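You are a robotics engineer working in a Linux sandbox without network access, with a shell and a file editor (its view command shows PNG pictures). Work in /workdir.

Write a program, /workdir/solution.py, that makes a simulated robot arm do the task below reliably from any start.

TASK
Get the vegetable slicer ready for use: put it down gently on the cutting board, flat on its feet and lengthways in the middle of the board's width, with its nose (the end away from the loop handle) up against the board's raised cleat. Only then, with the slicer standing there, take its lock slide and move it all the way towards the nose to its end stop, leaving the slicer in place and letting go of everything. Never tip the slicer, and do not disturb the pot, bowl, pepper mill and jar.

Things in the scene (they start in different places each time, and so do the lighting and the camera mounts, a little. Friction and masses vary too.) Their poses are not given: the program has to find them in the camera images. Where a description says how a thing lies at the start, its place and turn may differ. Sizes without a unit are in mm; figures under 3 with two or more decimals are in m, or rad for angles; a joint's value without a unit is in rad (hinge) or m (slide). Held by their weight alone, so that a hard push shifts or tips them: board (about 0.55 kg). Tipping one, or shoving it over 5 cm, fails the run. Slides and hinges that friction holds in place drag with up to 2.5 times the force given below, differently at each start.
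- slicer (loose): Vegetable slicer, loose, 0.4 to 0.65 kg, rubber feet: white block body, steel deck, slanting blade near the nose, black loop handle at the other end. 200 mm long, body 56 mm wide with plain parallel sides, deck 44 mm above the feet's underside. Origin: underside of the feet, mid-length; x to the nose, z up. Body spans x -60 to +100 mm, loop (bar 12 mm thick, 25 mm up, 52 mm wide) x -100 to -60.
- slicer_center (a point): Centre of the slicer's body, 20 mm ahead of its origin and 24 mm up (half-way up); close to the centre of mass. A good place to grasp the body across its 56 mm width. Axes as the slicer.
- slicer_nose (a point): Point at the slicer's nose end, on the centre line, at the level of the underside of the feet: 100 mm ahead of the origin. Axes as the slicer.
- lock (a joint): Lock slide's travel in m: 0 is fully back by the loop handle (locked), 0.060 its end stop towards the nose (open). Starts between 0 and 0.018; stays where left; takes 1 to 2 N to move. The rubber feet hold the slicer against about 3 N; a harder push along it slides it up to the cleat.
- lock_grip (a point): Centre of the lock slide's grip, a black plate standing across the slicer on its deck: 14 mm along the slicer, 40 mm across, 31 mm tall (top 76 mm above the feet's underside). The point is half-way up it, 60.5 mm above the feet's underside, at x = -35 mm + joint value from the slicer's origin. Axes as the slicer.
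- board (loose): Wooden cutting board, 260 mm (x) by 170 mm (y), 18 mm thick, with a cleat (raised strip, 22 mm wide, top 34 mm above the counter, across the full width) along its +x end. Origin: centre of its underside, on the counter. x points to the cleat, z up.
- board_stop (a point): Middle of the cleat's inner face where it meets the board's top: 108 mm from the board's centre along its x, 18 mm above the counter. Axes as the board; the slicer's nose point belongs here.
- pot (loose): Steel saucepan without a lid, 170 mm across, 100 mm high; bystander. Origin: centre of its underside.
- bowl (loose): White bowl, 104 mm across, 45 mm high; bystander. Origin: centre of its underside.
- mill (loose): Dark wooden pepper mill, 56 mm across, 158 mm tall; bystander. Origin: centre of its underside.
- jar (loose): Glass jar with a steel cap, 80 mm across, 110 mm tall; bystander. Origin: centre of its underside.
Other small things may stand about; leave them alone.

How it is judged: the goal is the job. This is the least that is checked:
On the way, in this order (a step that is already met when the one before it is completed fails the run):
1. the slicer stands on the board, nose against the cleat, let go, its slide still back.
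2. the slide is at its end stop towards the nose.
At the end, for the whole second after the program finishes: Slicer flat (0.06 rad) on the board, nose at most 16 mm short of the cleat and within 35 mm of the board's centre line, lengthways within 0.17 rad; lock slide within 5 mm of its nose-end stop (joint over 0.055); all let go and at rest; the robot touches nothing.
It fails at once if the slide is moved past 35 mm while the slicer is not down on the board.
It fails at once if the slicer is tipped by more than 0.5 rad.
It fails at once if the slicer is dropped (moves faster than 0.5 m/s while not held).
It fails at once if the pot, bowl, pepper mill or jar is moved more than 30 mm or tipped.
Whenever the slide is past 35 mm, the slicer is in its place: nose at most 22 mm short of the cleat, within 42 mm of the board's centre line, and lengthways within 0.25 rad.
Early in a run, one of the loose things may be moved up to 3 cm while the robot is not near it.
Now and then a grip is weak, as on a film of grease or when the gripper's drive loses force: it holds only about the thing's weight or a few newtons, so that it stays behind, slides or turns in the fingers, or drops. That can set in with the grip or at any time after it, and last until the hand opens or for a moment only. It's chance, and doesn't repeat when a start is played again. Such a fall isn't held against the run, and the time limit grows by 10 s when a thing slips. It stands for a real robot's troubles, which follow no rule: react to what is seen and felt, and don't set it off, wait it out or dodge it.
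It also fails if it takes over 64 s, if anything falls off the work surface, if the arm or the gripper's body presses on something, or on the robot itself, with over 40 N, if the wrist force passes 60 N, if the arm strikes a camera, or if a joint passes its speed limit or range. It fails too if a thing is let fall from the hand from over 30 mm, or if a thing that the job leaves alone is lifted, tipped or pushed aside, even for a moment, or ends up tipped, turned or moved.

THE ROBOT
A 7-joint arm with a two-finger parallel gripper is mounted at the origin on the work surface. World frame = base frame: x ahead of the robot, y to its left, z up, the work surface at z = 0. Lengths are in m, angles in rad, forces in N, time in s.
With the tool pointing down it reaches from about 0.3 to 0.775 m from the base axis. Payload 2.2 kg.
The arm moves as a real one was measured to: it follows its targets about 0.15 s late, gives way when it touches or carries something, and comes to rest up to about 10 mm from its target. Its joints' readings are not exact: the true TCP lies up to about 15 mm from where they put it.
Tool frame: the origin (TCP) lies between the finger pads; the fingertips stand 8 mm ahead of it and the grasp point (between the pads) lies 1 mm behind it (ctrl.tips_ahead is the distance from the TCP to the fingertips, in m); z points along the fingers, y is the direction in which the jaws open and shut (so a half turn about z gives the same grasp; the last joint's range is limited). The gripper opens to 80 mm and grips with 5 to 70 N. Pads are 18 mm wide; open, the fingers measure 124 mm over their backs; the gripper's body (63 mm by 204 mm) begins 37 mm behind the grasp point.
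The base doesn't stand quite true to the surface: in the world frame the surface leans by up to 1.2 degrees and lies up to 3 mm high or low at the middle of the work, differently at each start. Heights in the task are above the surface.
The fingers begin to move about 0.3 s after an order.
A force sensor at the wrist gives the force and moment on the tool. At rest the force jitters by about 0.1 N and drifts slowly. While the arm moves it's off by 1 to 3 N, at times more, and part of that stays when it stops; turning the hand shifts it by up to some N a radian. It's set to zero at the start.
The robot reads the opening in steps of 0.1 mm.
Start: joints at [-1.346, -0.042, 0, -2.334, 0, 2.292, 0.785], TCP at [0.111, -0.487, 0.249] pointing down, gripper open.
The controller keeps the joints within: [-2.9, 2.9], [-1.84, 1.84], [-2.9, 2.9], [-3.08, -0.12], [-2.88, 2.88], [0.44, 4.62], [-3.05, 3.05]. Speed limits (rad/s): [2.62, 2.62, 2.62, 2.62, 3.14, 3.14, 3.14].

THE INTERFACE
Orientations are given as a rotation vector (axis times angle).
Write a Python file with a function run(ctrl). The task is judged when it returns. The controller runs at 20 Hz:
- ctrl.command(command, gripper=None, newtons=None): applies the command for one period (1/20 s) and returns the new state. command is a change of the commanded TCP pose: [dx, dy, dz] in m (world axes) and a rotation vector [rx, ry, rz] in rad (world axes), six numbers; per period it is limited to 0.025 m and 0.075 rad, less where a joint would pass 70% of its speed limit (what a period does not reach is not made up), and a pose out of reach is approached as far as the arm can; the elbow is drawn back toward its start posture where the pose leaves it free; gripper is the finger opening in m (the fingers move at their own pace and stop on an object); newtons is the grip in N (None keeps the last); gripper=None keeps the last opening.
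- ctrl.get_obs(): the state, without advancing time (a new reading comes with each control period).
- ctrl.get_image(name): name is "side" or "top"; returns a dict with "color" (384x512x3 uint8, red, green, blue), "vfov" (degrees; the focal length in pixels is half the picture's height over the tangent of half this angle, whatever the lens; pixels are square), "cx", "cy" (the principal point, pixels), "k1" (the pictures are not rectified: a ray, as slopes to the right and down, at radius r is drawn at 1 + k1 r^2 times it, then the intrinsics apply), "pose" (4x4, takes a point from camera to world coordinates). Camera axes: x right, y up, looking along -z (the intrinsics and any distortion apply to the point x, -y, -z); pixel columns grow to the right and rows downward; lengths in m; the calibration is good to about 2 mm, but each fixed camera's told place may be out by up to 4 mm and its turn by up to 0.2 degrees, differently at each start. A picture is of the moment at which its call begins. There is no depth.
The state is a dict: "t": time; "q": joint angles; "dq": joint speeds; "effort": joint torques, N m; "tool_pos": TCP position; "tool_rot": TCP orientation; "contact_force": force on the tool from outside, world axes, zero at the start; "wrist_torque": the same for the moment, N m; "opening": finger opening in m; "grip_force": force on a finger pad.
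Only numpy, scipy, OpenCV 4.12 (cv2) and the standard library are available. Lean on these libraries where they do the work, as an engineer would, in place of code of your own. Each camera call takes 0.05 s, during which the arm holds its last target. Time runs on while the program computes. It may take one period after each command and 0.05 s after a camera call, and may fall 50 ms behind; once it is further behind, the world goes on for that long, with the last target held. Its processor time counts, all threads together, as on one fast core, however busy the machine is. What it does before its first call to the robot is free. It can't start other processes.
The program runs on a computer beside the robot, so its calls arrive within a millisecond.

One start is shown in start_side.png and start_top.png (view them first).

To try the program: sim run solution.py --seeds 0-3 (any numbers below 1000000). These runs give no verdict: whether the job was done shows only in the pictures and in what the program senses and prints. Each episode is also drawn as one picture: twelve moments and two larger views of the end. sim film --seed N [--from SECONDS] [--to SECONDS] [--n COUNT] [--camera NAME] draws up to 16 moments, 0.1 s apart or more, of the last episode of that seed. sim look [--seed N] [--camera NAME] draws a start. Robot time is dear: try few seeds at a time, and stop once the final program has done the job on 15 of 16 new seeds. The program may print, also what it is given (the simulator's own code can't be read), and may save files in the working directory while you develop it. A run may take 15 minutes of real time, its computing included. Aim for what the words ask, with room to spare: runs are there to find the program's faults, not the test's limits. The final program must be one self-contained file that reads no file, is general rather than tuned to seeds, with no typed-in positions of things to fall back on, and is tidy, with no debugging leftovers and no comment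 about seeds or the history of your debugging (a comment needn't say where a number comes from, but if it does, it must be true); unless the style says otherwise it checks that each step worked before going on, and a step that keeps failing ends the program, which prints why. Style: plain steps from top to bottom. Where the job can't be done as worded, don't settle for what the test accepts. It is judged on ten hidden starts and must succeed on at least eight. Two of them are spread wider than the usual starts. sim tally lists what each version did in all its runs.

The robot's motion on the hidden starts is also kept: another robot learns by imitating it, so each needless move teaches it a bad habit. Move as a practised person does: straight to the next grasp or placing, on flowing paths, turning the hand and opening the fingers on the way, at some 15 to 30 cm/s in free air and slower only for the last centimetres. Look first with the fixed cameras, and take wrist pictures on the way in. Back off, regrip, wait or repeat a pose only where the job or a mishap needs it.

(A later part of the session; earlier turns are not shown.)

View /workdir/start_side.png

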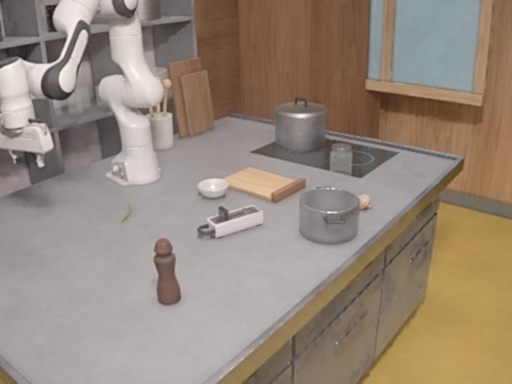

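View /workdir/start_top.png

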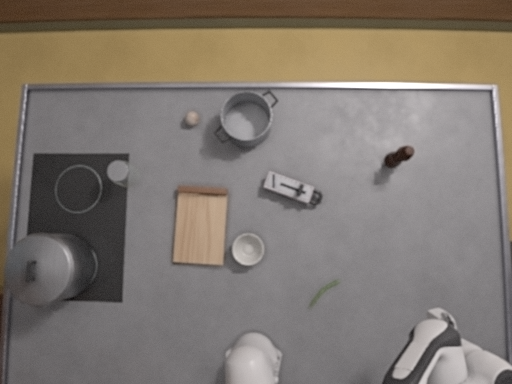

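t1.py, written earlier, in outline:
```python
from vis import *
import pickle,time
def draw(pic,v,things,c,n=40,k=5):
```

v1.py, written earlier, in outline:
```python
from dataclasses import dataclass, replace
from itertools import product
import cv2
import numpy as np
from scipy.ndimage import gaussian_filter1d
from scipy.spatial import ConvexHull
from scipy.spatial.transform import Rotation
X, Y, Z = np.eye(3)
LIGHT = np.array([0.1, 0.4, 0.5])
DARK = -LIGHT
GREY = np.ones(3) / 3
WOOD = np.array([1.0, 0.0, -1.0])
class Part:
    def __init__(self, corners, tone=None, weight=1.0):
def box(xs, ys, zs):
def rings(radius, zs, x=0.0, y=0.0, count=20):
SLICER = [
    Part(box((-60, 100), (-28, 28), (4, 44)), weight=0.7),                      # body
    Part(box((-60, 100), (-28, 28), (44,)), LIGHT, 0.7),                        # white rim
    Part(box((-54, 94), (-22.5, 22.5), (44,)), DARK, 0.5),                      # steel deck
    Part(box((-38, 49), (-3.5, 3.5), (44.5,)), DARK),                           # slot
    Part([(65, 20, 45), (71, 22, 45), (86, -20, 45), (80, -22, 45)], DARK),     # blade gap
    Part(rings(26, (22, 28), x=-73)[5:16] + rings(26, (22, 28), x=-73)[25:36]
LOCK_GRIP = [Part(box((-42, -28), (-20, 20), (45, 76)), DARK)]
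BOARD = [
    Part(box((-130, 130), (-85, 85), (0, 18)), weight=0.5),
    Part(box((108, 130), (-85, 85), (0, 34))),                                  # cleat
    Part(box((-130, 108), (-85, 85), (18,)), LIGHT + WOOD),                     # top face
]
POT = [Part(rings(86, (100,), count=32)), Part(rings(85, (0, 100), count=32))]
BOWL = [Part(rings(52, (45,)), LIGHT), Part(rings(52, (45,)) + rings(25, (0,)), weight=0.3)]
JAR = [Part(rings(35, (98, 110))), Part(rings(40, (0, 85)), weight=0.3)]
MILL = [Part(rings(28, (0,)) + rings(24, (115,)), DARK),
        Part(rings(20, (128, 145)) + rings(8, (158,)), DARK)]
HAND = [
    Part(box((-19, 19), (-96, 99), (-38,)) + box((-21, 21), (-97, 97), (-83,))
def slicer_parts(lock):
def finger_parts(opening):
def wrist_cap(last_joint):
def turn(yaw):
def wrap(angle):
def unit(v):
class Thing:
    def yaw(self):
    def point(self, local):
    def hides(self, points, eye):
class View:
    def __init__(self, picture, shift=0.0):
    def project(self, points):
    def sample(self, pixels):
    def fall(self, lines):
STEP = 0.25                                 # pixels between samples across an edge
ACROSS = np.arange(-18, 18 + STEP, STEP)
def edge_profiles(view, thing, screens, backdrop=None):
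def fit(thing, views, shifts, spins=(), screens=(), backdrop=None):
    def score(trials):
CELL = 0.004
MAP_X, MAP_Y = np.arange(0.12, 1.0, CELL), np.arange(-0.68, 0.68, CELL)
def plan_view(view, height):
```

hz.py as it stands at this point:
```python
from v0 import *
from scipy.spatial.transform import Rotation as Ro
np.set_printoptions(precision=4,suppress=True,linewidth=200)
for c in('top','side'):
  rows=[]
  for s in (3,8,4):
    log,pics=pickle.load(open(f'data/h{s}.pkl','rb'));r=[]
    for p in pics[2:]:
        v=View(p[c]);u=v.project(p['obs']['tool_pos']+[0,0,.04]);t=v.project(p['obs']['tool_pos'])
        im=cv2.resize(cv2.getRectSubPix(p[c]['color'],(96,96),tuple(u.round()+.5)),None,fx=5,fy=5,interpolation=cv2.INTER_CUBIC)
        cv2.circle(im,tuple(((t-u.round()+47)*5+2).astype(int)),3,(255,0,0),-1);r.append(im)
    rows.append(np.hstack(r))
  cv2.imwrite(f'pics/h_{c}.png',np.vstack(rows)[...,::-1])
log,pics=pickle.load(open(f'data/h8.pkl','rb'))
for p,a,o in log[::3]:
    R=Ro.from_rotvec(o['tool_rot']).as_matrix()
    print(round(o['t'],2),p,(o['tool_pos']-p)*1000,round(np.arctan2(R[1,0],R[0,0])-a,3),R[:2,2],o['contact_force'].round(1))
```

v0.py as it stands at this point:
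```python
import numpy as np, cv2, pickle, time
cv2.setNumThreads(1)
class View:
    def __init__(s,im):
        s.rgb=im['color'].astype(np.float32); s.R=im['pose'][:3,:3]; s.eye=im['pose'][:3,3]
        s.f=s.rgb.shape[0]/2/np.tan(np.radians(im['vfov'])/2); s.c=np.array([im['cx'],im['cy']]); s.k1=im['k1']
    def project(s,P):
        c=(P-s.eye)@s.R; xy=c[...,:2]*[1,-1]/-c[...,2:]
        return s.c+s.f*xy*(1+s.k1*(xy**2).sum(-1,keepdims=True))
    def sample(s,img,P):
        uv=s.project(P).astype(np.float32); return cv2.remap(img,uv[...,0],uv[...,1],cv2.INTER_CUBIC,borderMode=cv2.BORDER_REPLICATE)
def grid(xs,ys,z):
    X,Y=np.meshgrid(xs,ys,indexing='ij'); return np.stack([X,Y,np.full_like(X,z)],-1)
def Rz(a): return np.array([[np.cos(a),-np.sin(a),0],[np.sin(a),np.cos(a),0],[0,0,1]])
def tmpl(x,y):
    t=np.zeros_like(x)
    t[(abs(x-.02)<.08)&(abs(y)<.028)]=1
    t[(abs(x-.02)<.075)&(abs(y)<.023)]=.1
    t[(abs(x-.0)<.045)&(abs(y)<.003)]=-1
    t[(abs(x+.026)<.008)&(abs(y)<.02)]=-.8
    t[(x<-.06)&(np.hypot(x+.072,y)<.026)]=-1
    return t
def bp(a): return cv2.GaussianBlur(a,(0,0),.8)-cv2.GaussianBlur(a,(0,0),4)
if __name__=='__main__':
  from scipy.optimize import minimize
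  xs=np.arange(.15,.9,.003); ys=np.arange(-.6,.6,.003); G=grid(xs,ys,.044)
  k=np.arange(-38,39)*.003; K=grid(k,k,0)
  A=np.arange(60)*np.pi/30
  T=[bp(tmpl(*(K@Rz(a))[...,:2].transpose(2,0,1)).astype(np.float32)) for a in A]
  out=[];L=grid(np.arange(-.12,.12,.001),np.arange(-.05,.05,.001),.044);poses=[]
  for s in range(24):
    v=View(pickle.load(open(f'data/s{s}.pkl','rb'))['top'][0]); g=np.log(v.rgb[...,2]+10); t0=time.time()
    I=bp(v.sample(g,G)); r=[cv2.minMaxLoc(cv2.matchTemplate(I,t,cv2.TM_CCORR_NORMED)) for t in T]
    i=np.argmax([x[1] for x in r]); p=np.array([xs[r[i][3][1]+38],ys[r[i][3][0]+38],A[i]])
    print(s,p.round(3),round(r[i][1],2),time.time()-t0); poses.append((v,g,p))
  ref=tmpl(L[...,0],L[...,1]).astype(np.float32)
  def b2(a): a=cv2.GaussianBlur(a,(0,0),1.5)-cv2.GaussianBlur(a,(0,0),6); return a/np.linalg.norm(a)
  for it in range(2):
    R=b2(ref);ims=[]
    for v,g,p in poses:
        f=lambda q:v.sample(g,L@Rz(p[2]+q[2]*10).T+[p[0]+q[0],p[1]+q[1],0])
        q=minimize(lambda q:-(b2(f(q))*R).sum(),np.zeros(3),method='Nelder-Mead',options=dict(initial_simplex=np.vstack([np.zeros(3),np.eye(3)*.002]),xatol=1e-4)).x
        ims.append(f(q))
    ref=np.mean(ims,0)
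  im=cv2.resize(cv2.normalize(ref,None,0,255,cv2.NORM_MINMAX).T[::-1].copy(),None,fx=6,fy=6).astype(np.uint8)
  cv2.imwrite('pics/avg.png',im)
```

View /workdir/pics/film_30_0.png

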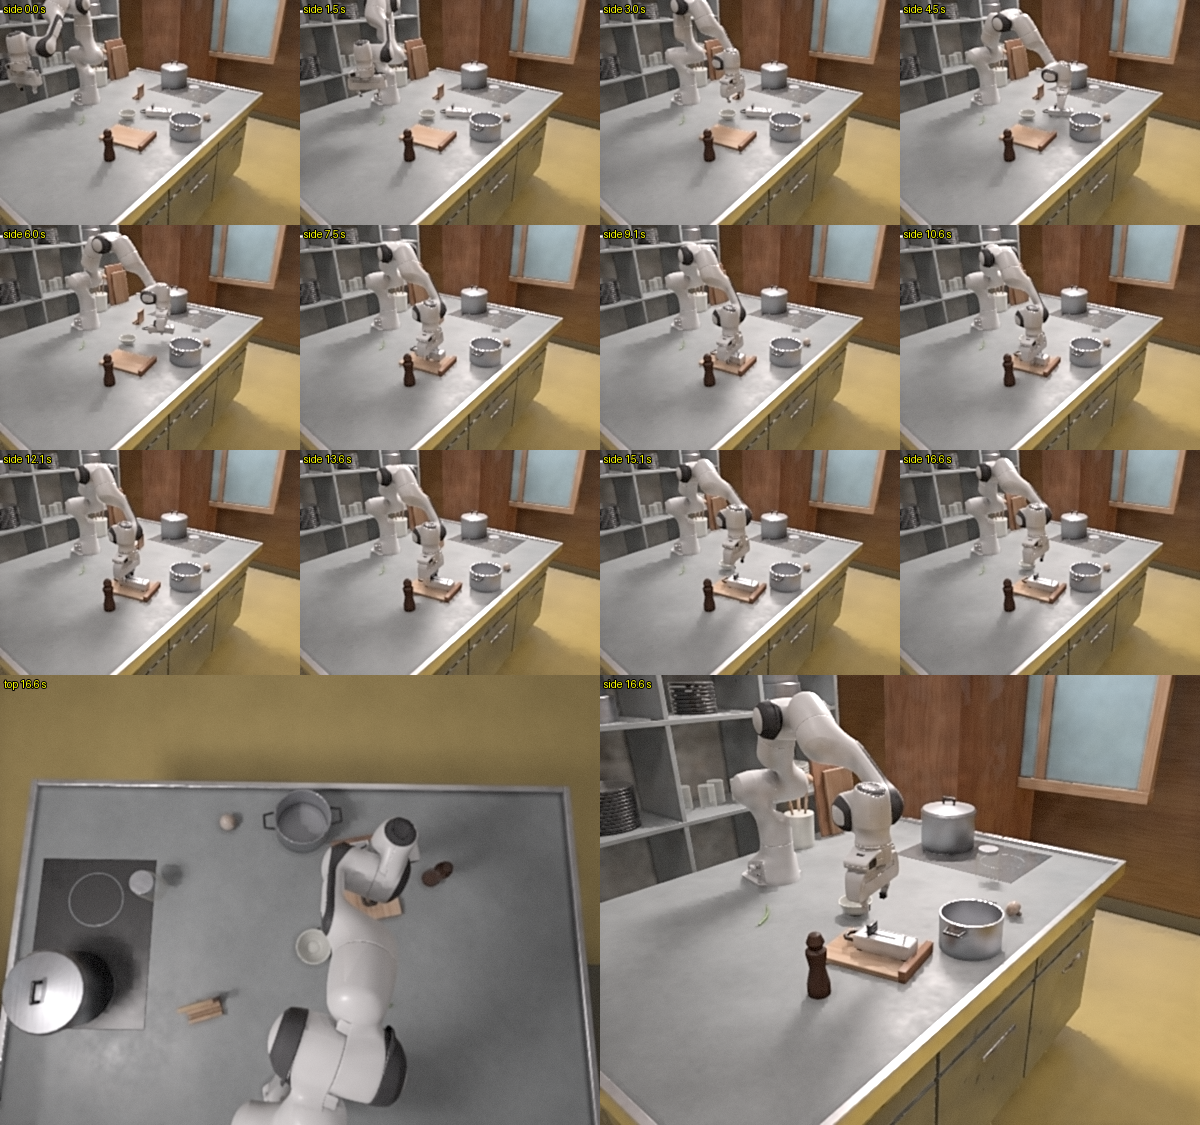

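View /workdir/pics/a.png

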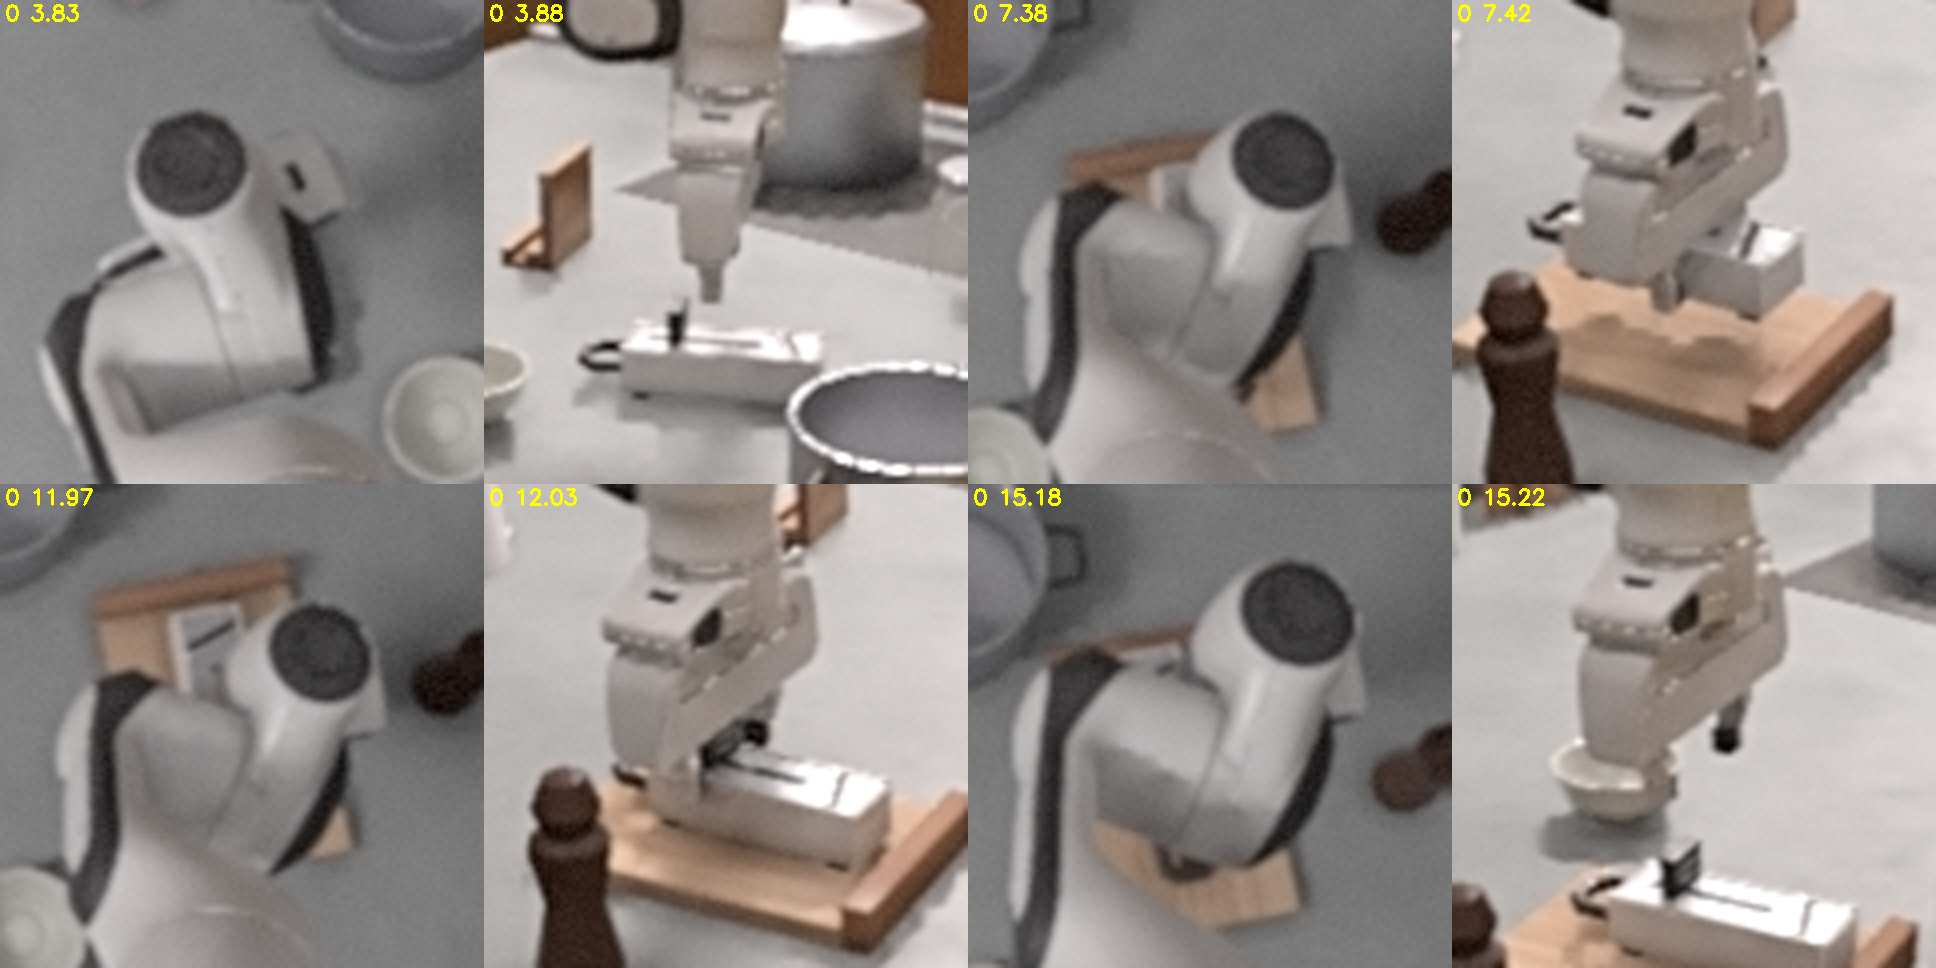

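```bash
cd /workdir; cat > t6.py <<'E'
import sys
from t1 import draw,sheet,pickle
from v1 import *
np.set_printoptions(precision=2,suppress=True,linewidth=200)
class Fake:
    def __init__(s,pics): s.p=list(pics); s.o=pics[0][1]
    def get_obs(s): return s.p[0][1] if s.p else s.o
    def get_image(s,n): m,s.o,p=s.p.pop(0); assert m==n; return p
log,pics=pickle.load(open('data/r0.pkl','rb'))
arm=Arm(Fake(pics));sc=Scene(arm);A=[]
for k in range(4):
    sc.look(); (_,ot,pt),(_,os_,ps)=pics[2+2*k:4+2*k]; top,side=sc.views; arm.obs=os_
    h=arm.hand(os_);off=arm.offset.copy()
    print([round(fit(replace(h,pos=h.pos+(dz/1e3-off[2])*Z),[side],[.0002*Z,.003*side.axes[:,0]],backdrop=sc.backdrop).match,2) for dz in range(-16,18,2)])
    b=sc.track(sc.board,[.1*Z]); sl=sc.track(sc.slicer,[.2*Z]) if k==0 else sc.slicer
    A+=[draw(ps,side,[replace(h,pos=h.pos+(-.005-off[2])*Z),sl,b],h.pos+.11*Z,80,4)]
sheet(A,2,'a')
E
python3 t6.py
```

View /workdir/pics/a.png

```text
look 7.38 0.76 0.37 [-0.   -0.    0.01]
[0.22, 0.25, 0.26, 0.28, 0.29, 0.32, 0.34, 0.35, 0.3, 0.24, 0.22, 0.22, 0.27, 0.32, 0.34, 0.33, 0.31]
track 0.47 0.47 466 [-0. -0.  0.]
track 0.06 0.18 724 [0.01 0.02 0.  ]
look 11.97 0.76 0.23 [-0.01  0.    0.01]
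[0.19, 0.2, 0.26, 0.32, 0.34, 0.34, 0.26, 0.2, 0.17, 0.14, 0.15, 0.18, 0.19, 0.19, 0.19, 0.18, 0.17]
track 0.37 0.37 499 [ 0. -0.  0.]
look 15.18 0.78 0.29 [ 0.  0. -0.]
[0.18, 0.21, 0.27, 0.32, 0.37, 0.43, 0.43, 0.39, 0.34, 0.27, 0.2, 0.17, 0.18, 0.22, 0.24, 0.22, 0.23]
track 0.27 0.39 410 [ 0.03 -0.01  0.  ]
look 15.22 0.79 0.45 [ 0.  0. -0.]
[0.19, 0.21, 0.23, 0.29, 0.37, 0.44, 0.46, 0.4, 0.31, 0.24, 0.19, 0.19, 0.22, 0.23, 0.2, 0.16, 0.14]
track 0.3 0.38 416 [0.04 0.   0.  ]
```

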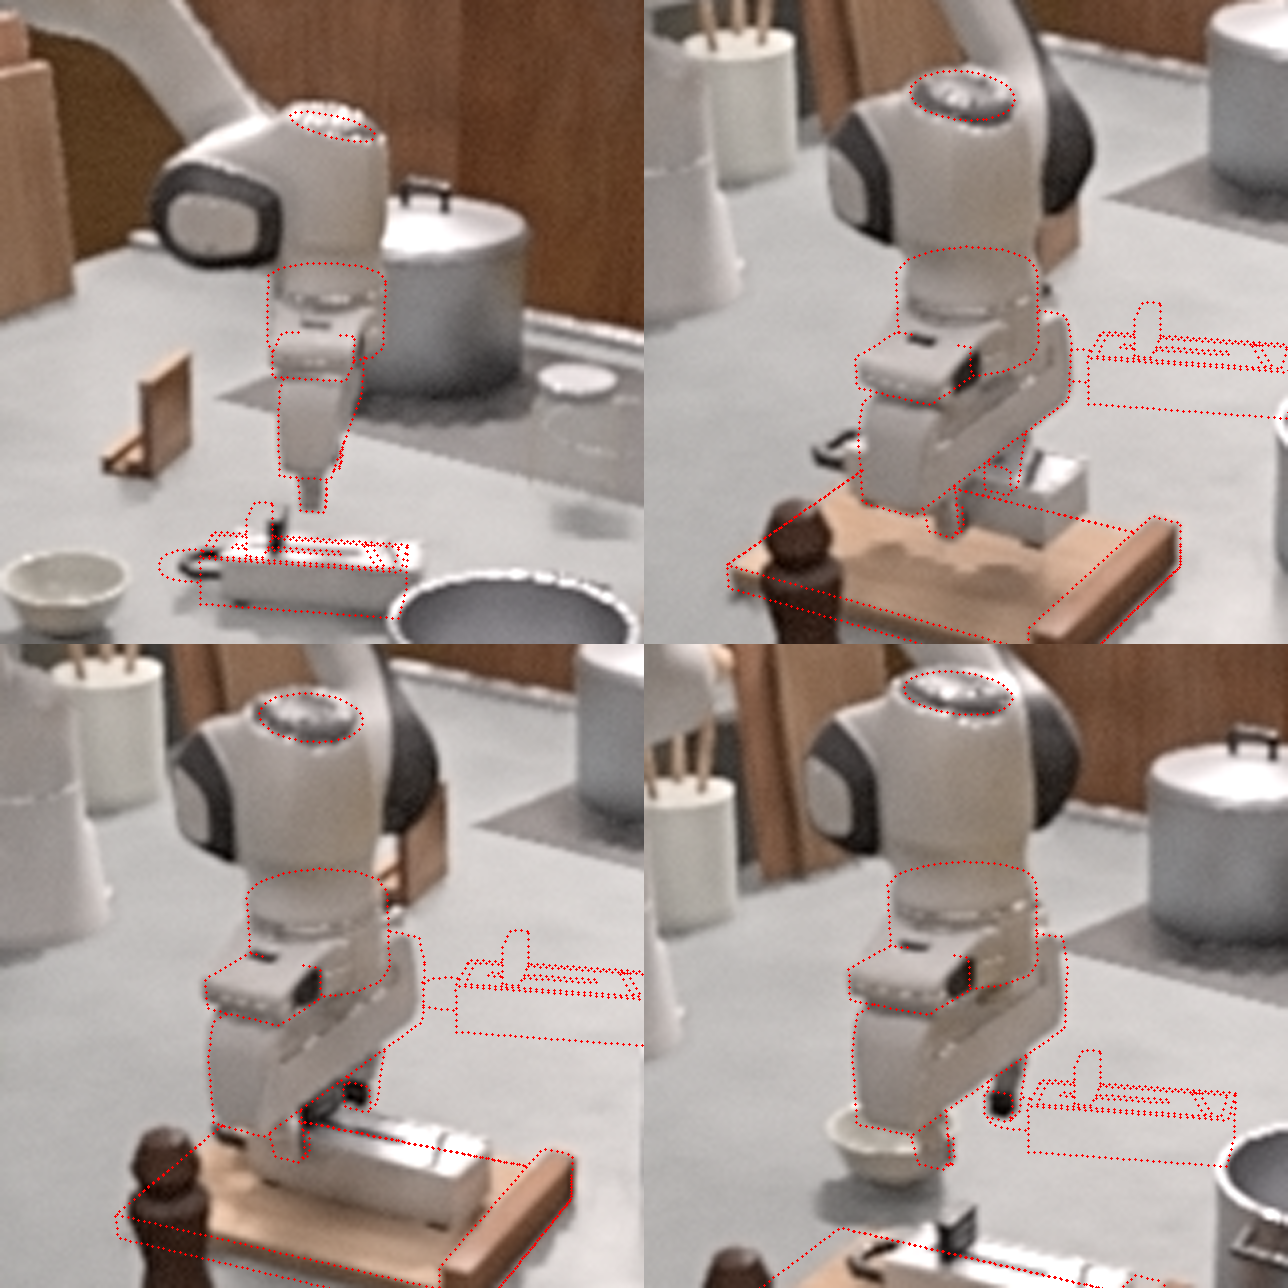

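```bash
cd /workdir; cat > t7.py <<'E'
from t1 import draw,sheet,pickle
from v1 import *
from scipy.optimize import minimize
np.set_printoptions(precision=2,suppress=True,linewidth=200)
class Fake:
    def __init__(s,pics): s.p=list(pics); s.o=pics[0][1]
    def get_obs(s): return s.p[0][1] if s.p else s.o
    def get_image(s,n): m,s.o,p=s.p.pop(0); assert m==n; return p
D=[]
def add(pics,off):
    arm=Arm(Fake(pics));sc=Scene(arm);arm.offset=np.array(off)/1e3
    for n,o,p in pics[2:]:
        if n=='side': D.append((arm.hand(o),View(p,sc.side_shift),sc.backdrop,o,p))
add(pickle.load(open('data/r0.pkl','rb'))[1],(.5,1.5,-5))
for s,off in((3,(.5,0,-4.4)),(8,(-3,-2.6,-3)),(4,(-3.5,-1.5,-3.8))):
    add([(n,p['obs'],p[n]) for p in pickle.load(open(f'data/h{s}.pkl','rb'))[1] for n in('top','side')],off)
def oval(c,q7,tone):
    a=np.linspace(0,2*np.pi,16,endpoint=False);u=c[3]*np.sign(np.cos(a))*abs(np.cos(a))**.8;v=c[4]*np.sign(np.sin(a))*abs(np.sin(a))**.8
    return Part(np.c_[c[0]+u,c[1]+c[5]*u/40,c[2]+v]@turn(np.pi/4-q7).T,tone)
def sc(c,tone): return np.mean([fit(replace(h,parts=[oval(c,o['q'][6],tone)]),[v],[.0008*Z],backdrop=b).match for h,v,b,o,p in D[:4]+D[4::2]])
res=[]
for tone,c in((DARK,[-82,40,-210,48,39,0.]),(LIGHT,[-85,50,-210,32,24,0.])):
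    c=np.array(c);c=max((c+[a,b,0,0,0,e] for a in(-8,0,8) for b in(-14,-7,0,7,14) for e in(-8,0,8)),key=lambda c:sc(c,tone))
    r=minimize(lambda c:-sc(c,tone),c,method='Nelder-Mead',options=dict(initial_simplex=np.vstack([c,c+4*np.eye(6)]),maxfev=250));print(r.x,r.fun);res.append(r.x)
A=[]
for h,v,b,o,p in D:
    h=replace(h,parts=h.parts+[oval(res[0],o['q'][6],DARK),oval(res[1],o['q'][6],LIGHT)])
    print([round(fit(replace(h,pos=h.pos+dz/1e3*Z),[v],[.0002*Z,.004*v.axes[:,0]],backdrop=b).match,2) for dz in range(-18,20,3)])
    A.append(draw(p,v,[h],h.pos+.15*Z,65,3))
sheet(A,5,'a')
E
python3 t7.py
```

View /workdir/pics/a.png

```text
[ -75.24   42.57 -210.88   52.27   40.3    -0.77] -0.5737052137653033
[ -73.37   55.94 -209.73   36.7    22.59   -4.72] -0.5585363085071245
[0.09, 0.13, 0.14, 0.16, 0.22, 0.36, 0.48, 0.49, 0.37, 0.22, 0.17, 0.2, 0.18]
[0.18, 0.18, 0.19, 0.2, 0.24, 0.32, 0.38, 0.34, 0.27, 0.2, 0.15, 0.17, 0.19]
[0.21, 0.19, 0.18, 0.23, 0.29, 0.35, 0.43, 0.42, 0.35, 0.25, 0.17, 0.17, 0.19]
[0.12, 0.15, 0.18, 0.2, 0.26, 0.39, 0.46, 0.39, 0.23, 0.14, 0.15, 0.18, 0.15]
[0.2, 0.24, 0.28, 0.3, 0.38, 0.48, 0.47, 0.36, 0.28, 0.23, 0.22, 0.21, 0.17]
[0.2, 0.22, 0.23, 0.24, 0.34, 0.44, 0.5, 0.43, 0.31, 0.24, 0.18, 0.16, 0.15]
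[0.19, 0.22, 0.22, 0.25, 0.32, 0.44, 0.51, 0.43, 0.3, 0.23, 0.19, 0.17, 0.14]
[0.15, 0.16, 0.2, 0.23, 0.29, 0.41, 0.46, 0.41, 0.31, 0.22, 0.2, 0.19, 0.18]
[0.21, 0.19, 0.2, 0.2, 0.26, 0.36, 0.37, 0.31, 0.27, 0.24, 0.21, 0.24, 0.24]
[0.15, 0.15, 0.14, 0.18, 0.29, 0.41, 0.45, 0.36, 0.19, 0.12, 0.13, 0.13, 0.11]
[0.11, 0.14, 0.14, 0.2, 0.32, 0.43, 0.47, 0.38, 0.22, 0.12, 0.14, 0.14, 0.1]
[0.08, 0.1, 0.1, 0.18, 0.29, 0.39, 0.44, 0.37, 0.2, 0.09, 0.07, 0.08, 0.06]
[0.11, 0.12, 0.15, 0.24, 0.35, 0.44, 0.47, 0.37, 0.19, 0.1, 0.1, 0.1, 0.1]
[0.1, 0.11, 0.13, 0.2, 0.32, 0.42, 0.47, 0.42, 0.25, 0.13, 0.13, 0.14, 0.13]
[0.1, 0.16, 0.18, 0.25, 0.35, 0.46, 0.52, 0.45, 0.32, 0.23, 0.17, 0.13, 0.11]
[0.12, 0.16, 0.15, 0.2, 0.34, 0.48, 0.52, 0.44, 0.26, 0.18, 0.15, 0.13, 0.13]
[0.11, 0.13, 0.13, 0.17, 0.32, 0.47, 0.5, 0.42, 0.27, 0.18, 0.15, 0.11, 0.09]
[0.12, 0.14, 0.15, 0.21, 0.35, 0.49, 0.52, 0.44, 0.3, 0.23, 0.2, 0.16, 0.14]
[0.1, 0.14, 0.15, 0.2, 0.36, 0.51, 0.54, 0.47, 0.31, 0.21, 0.19, 0.16, 0.15]
```

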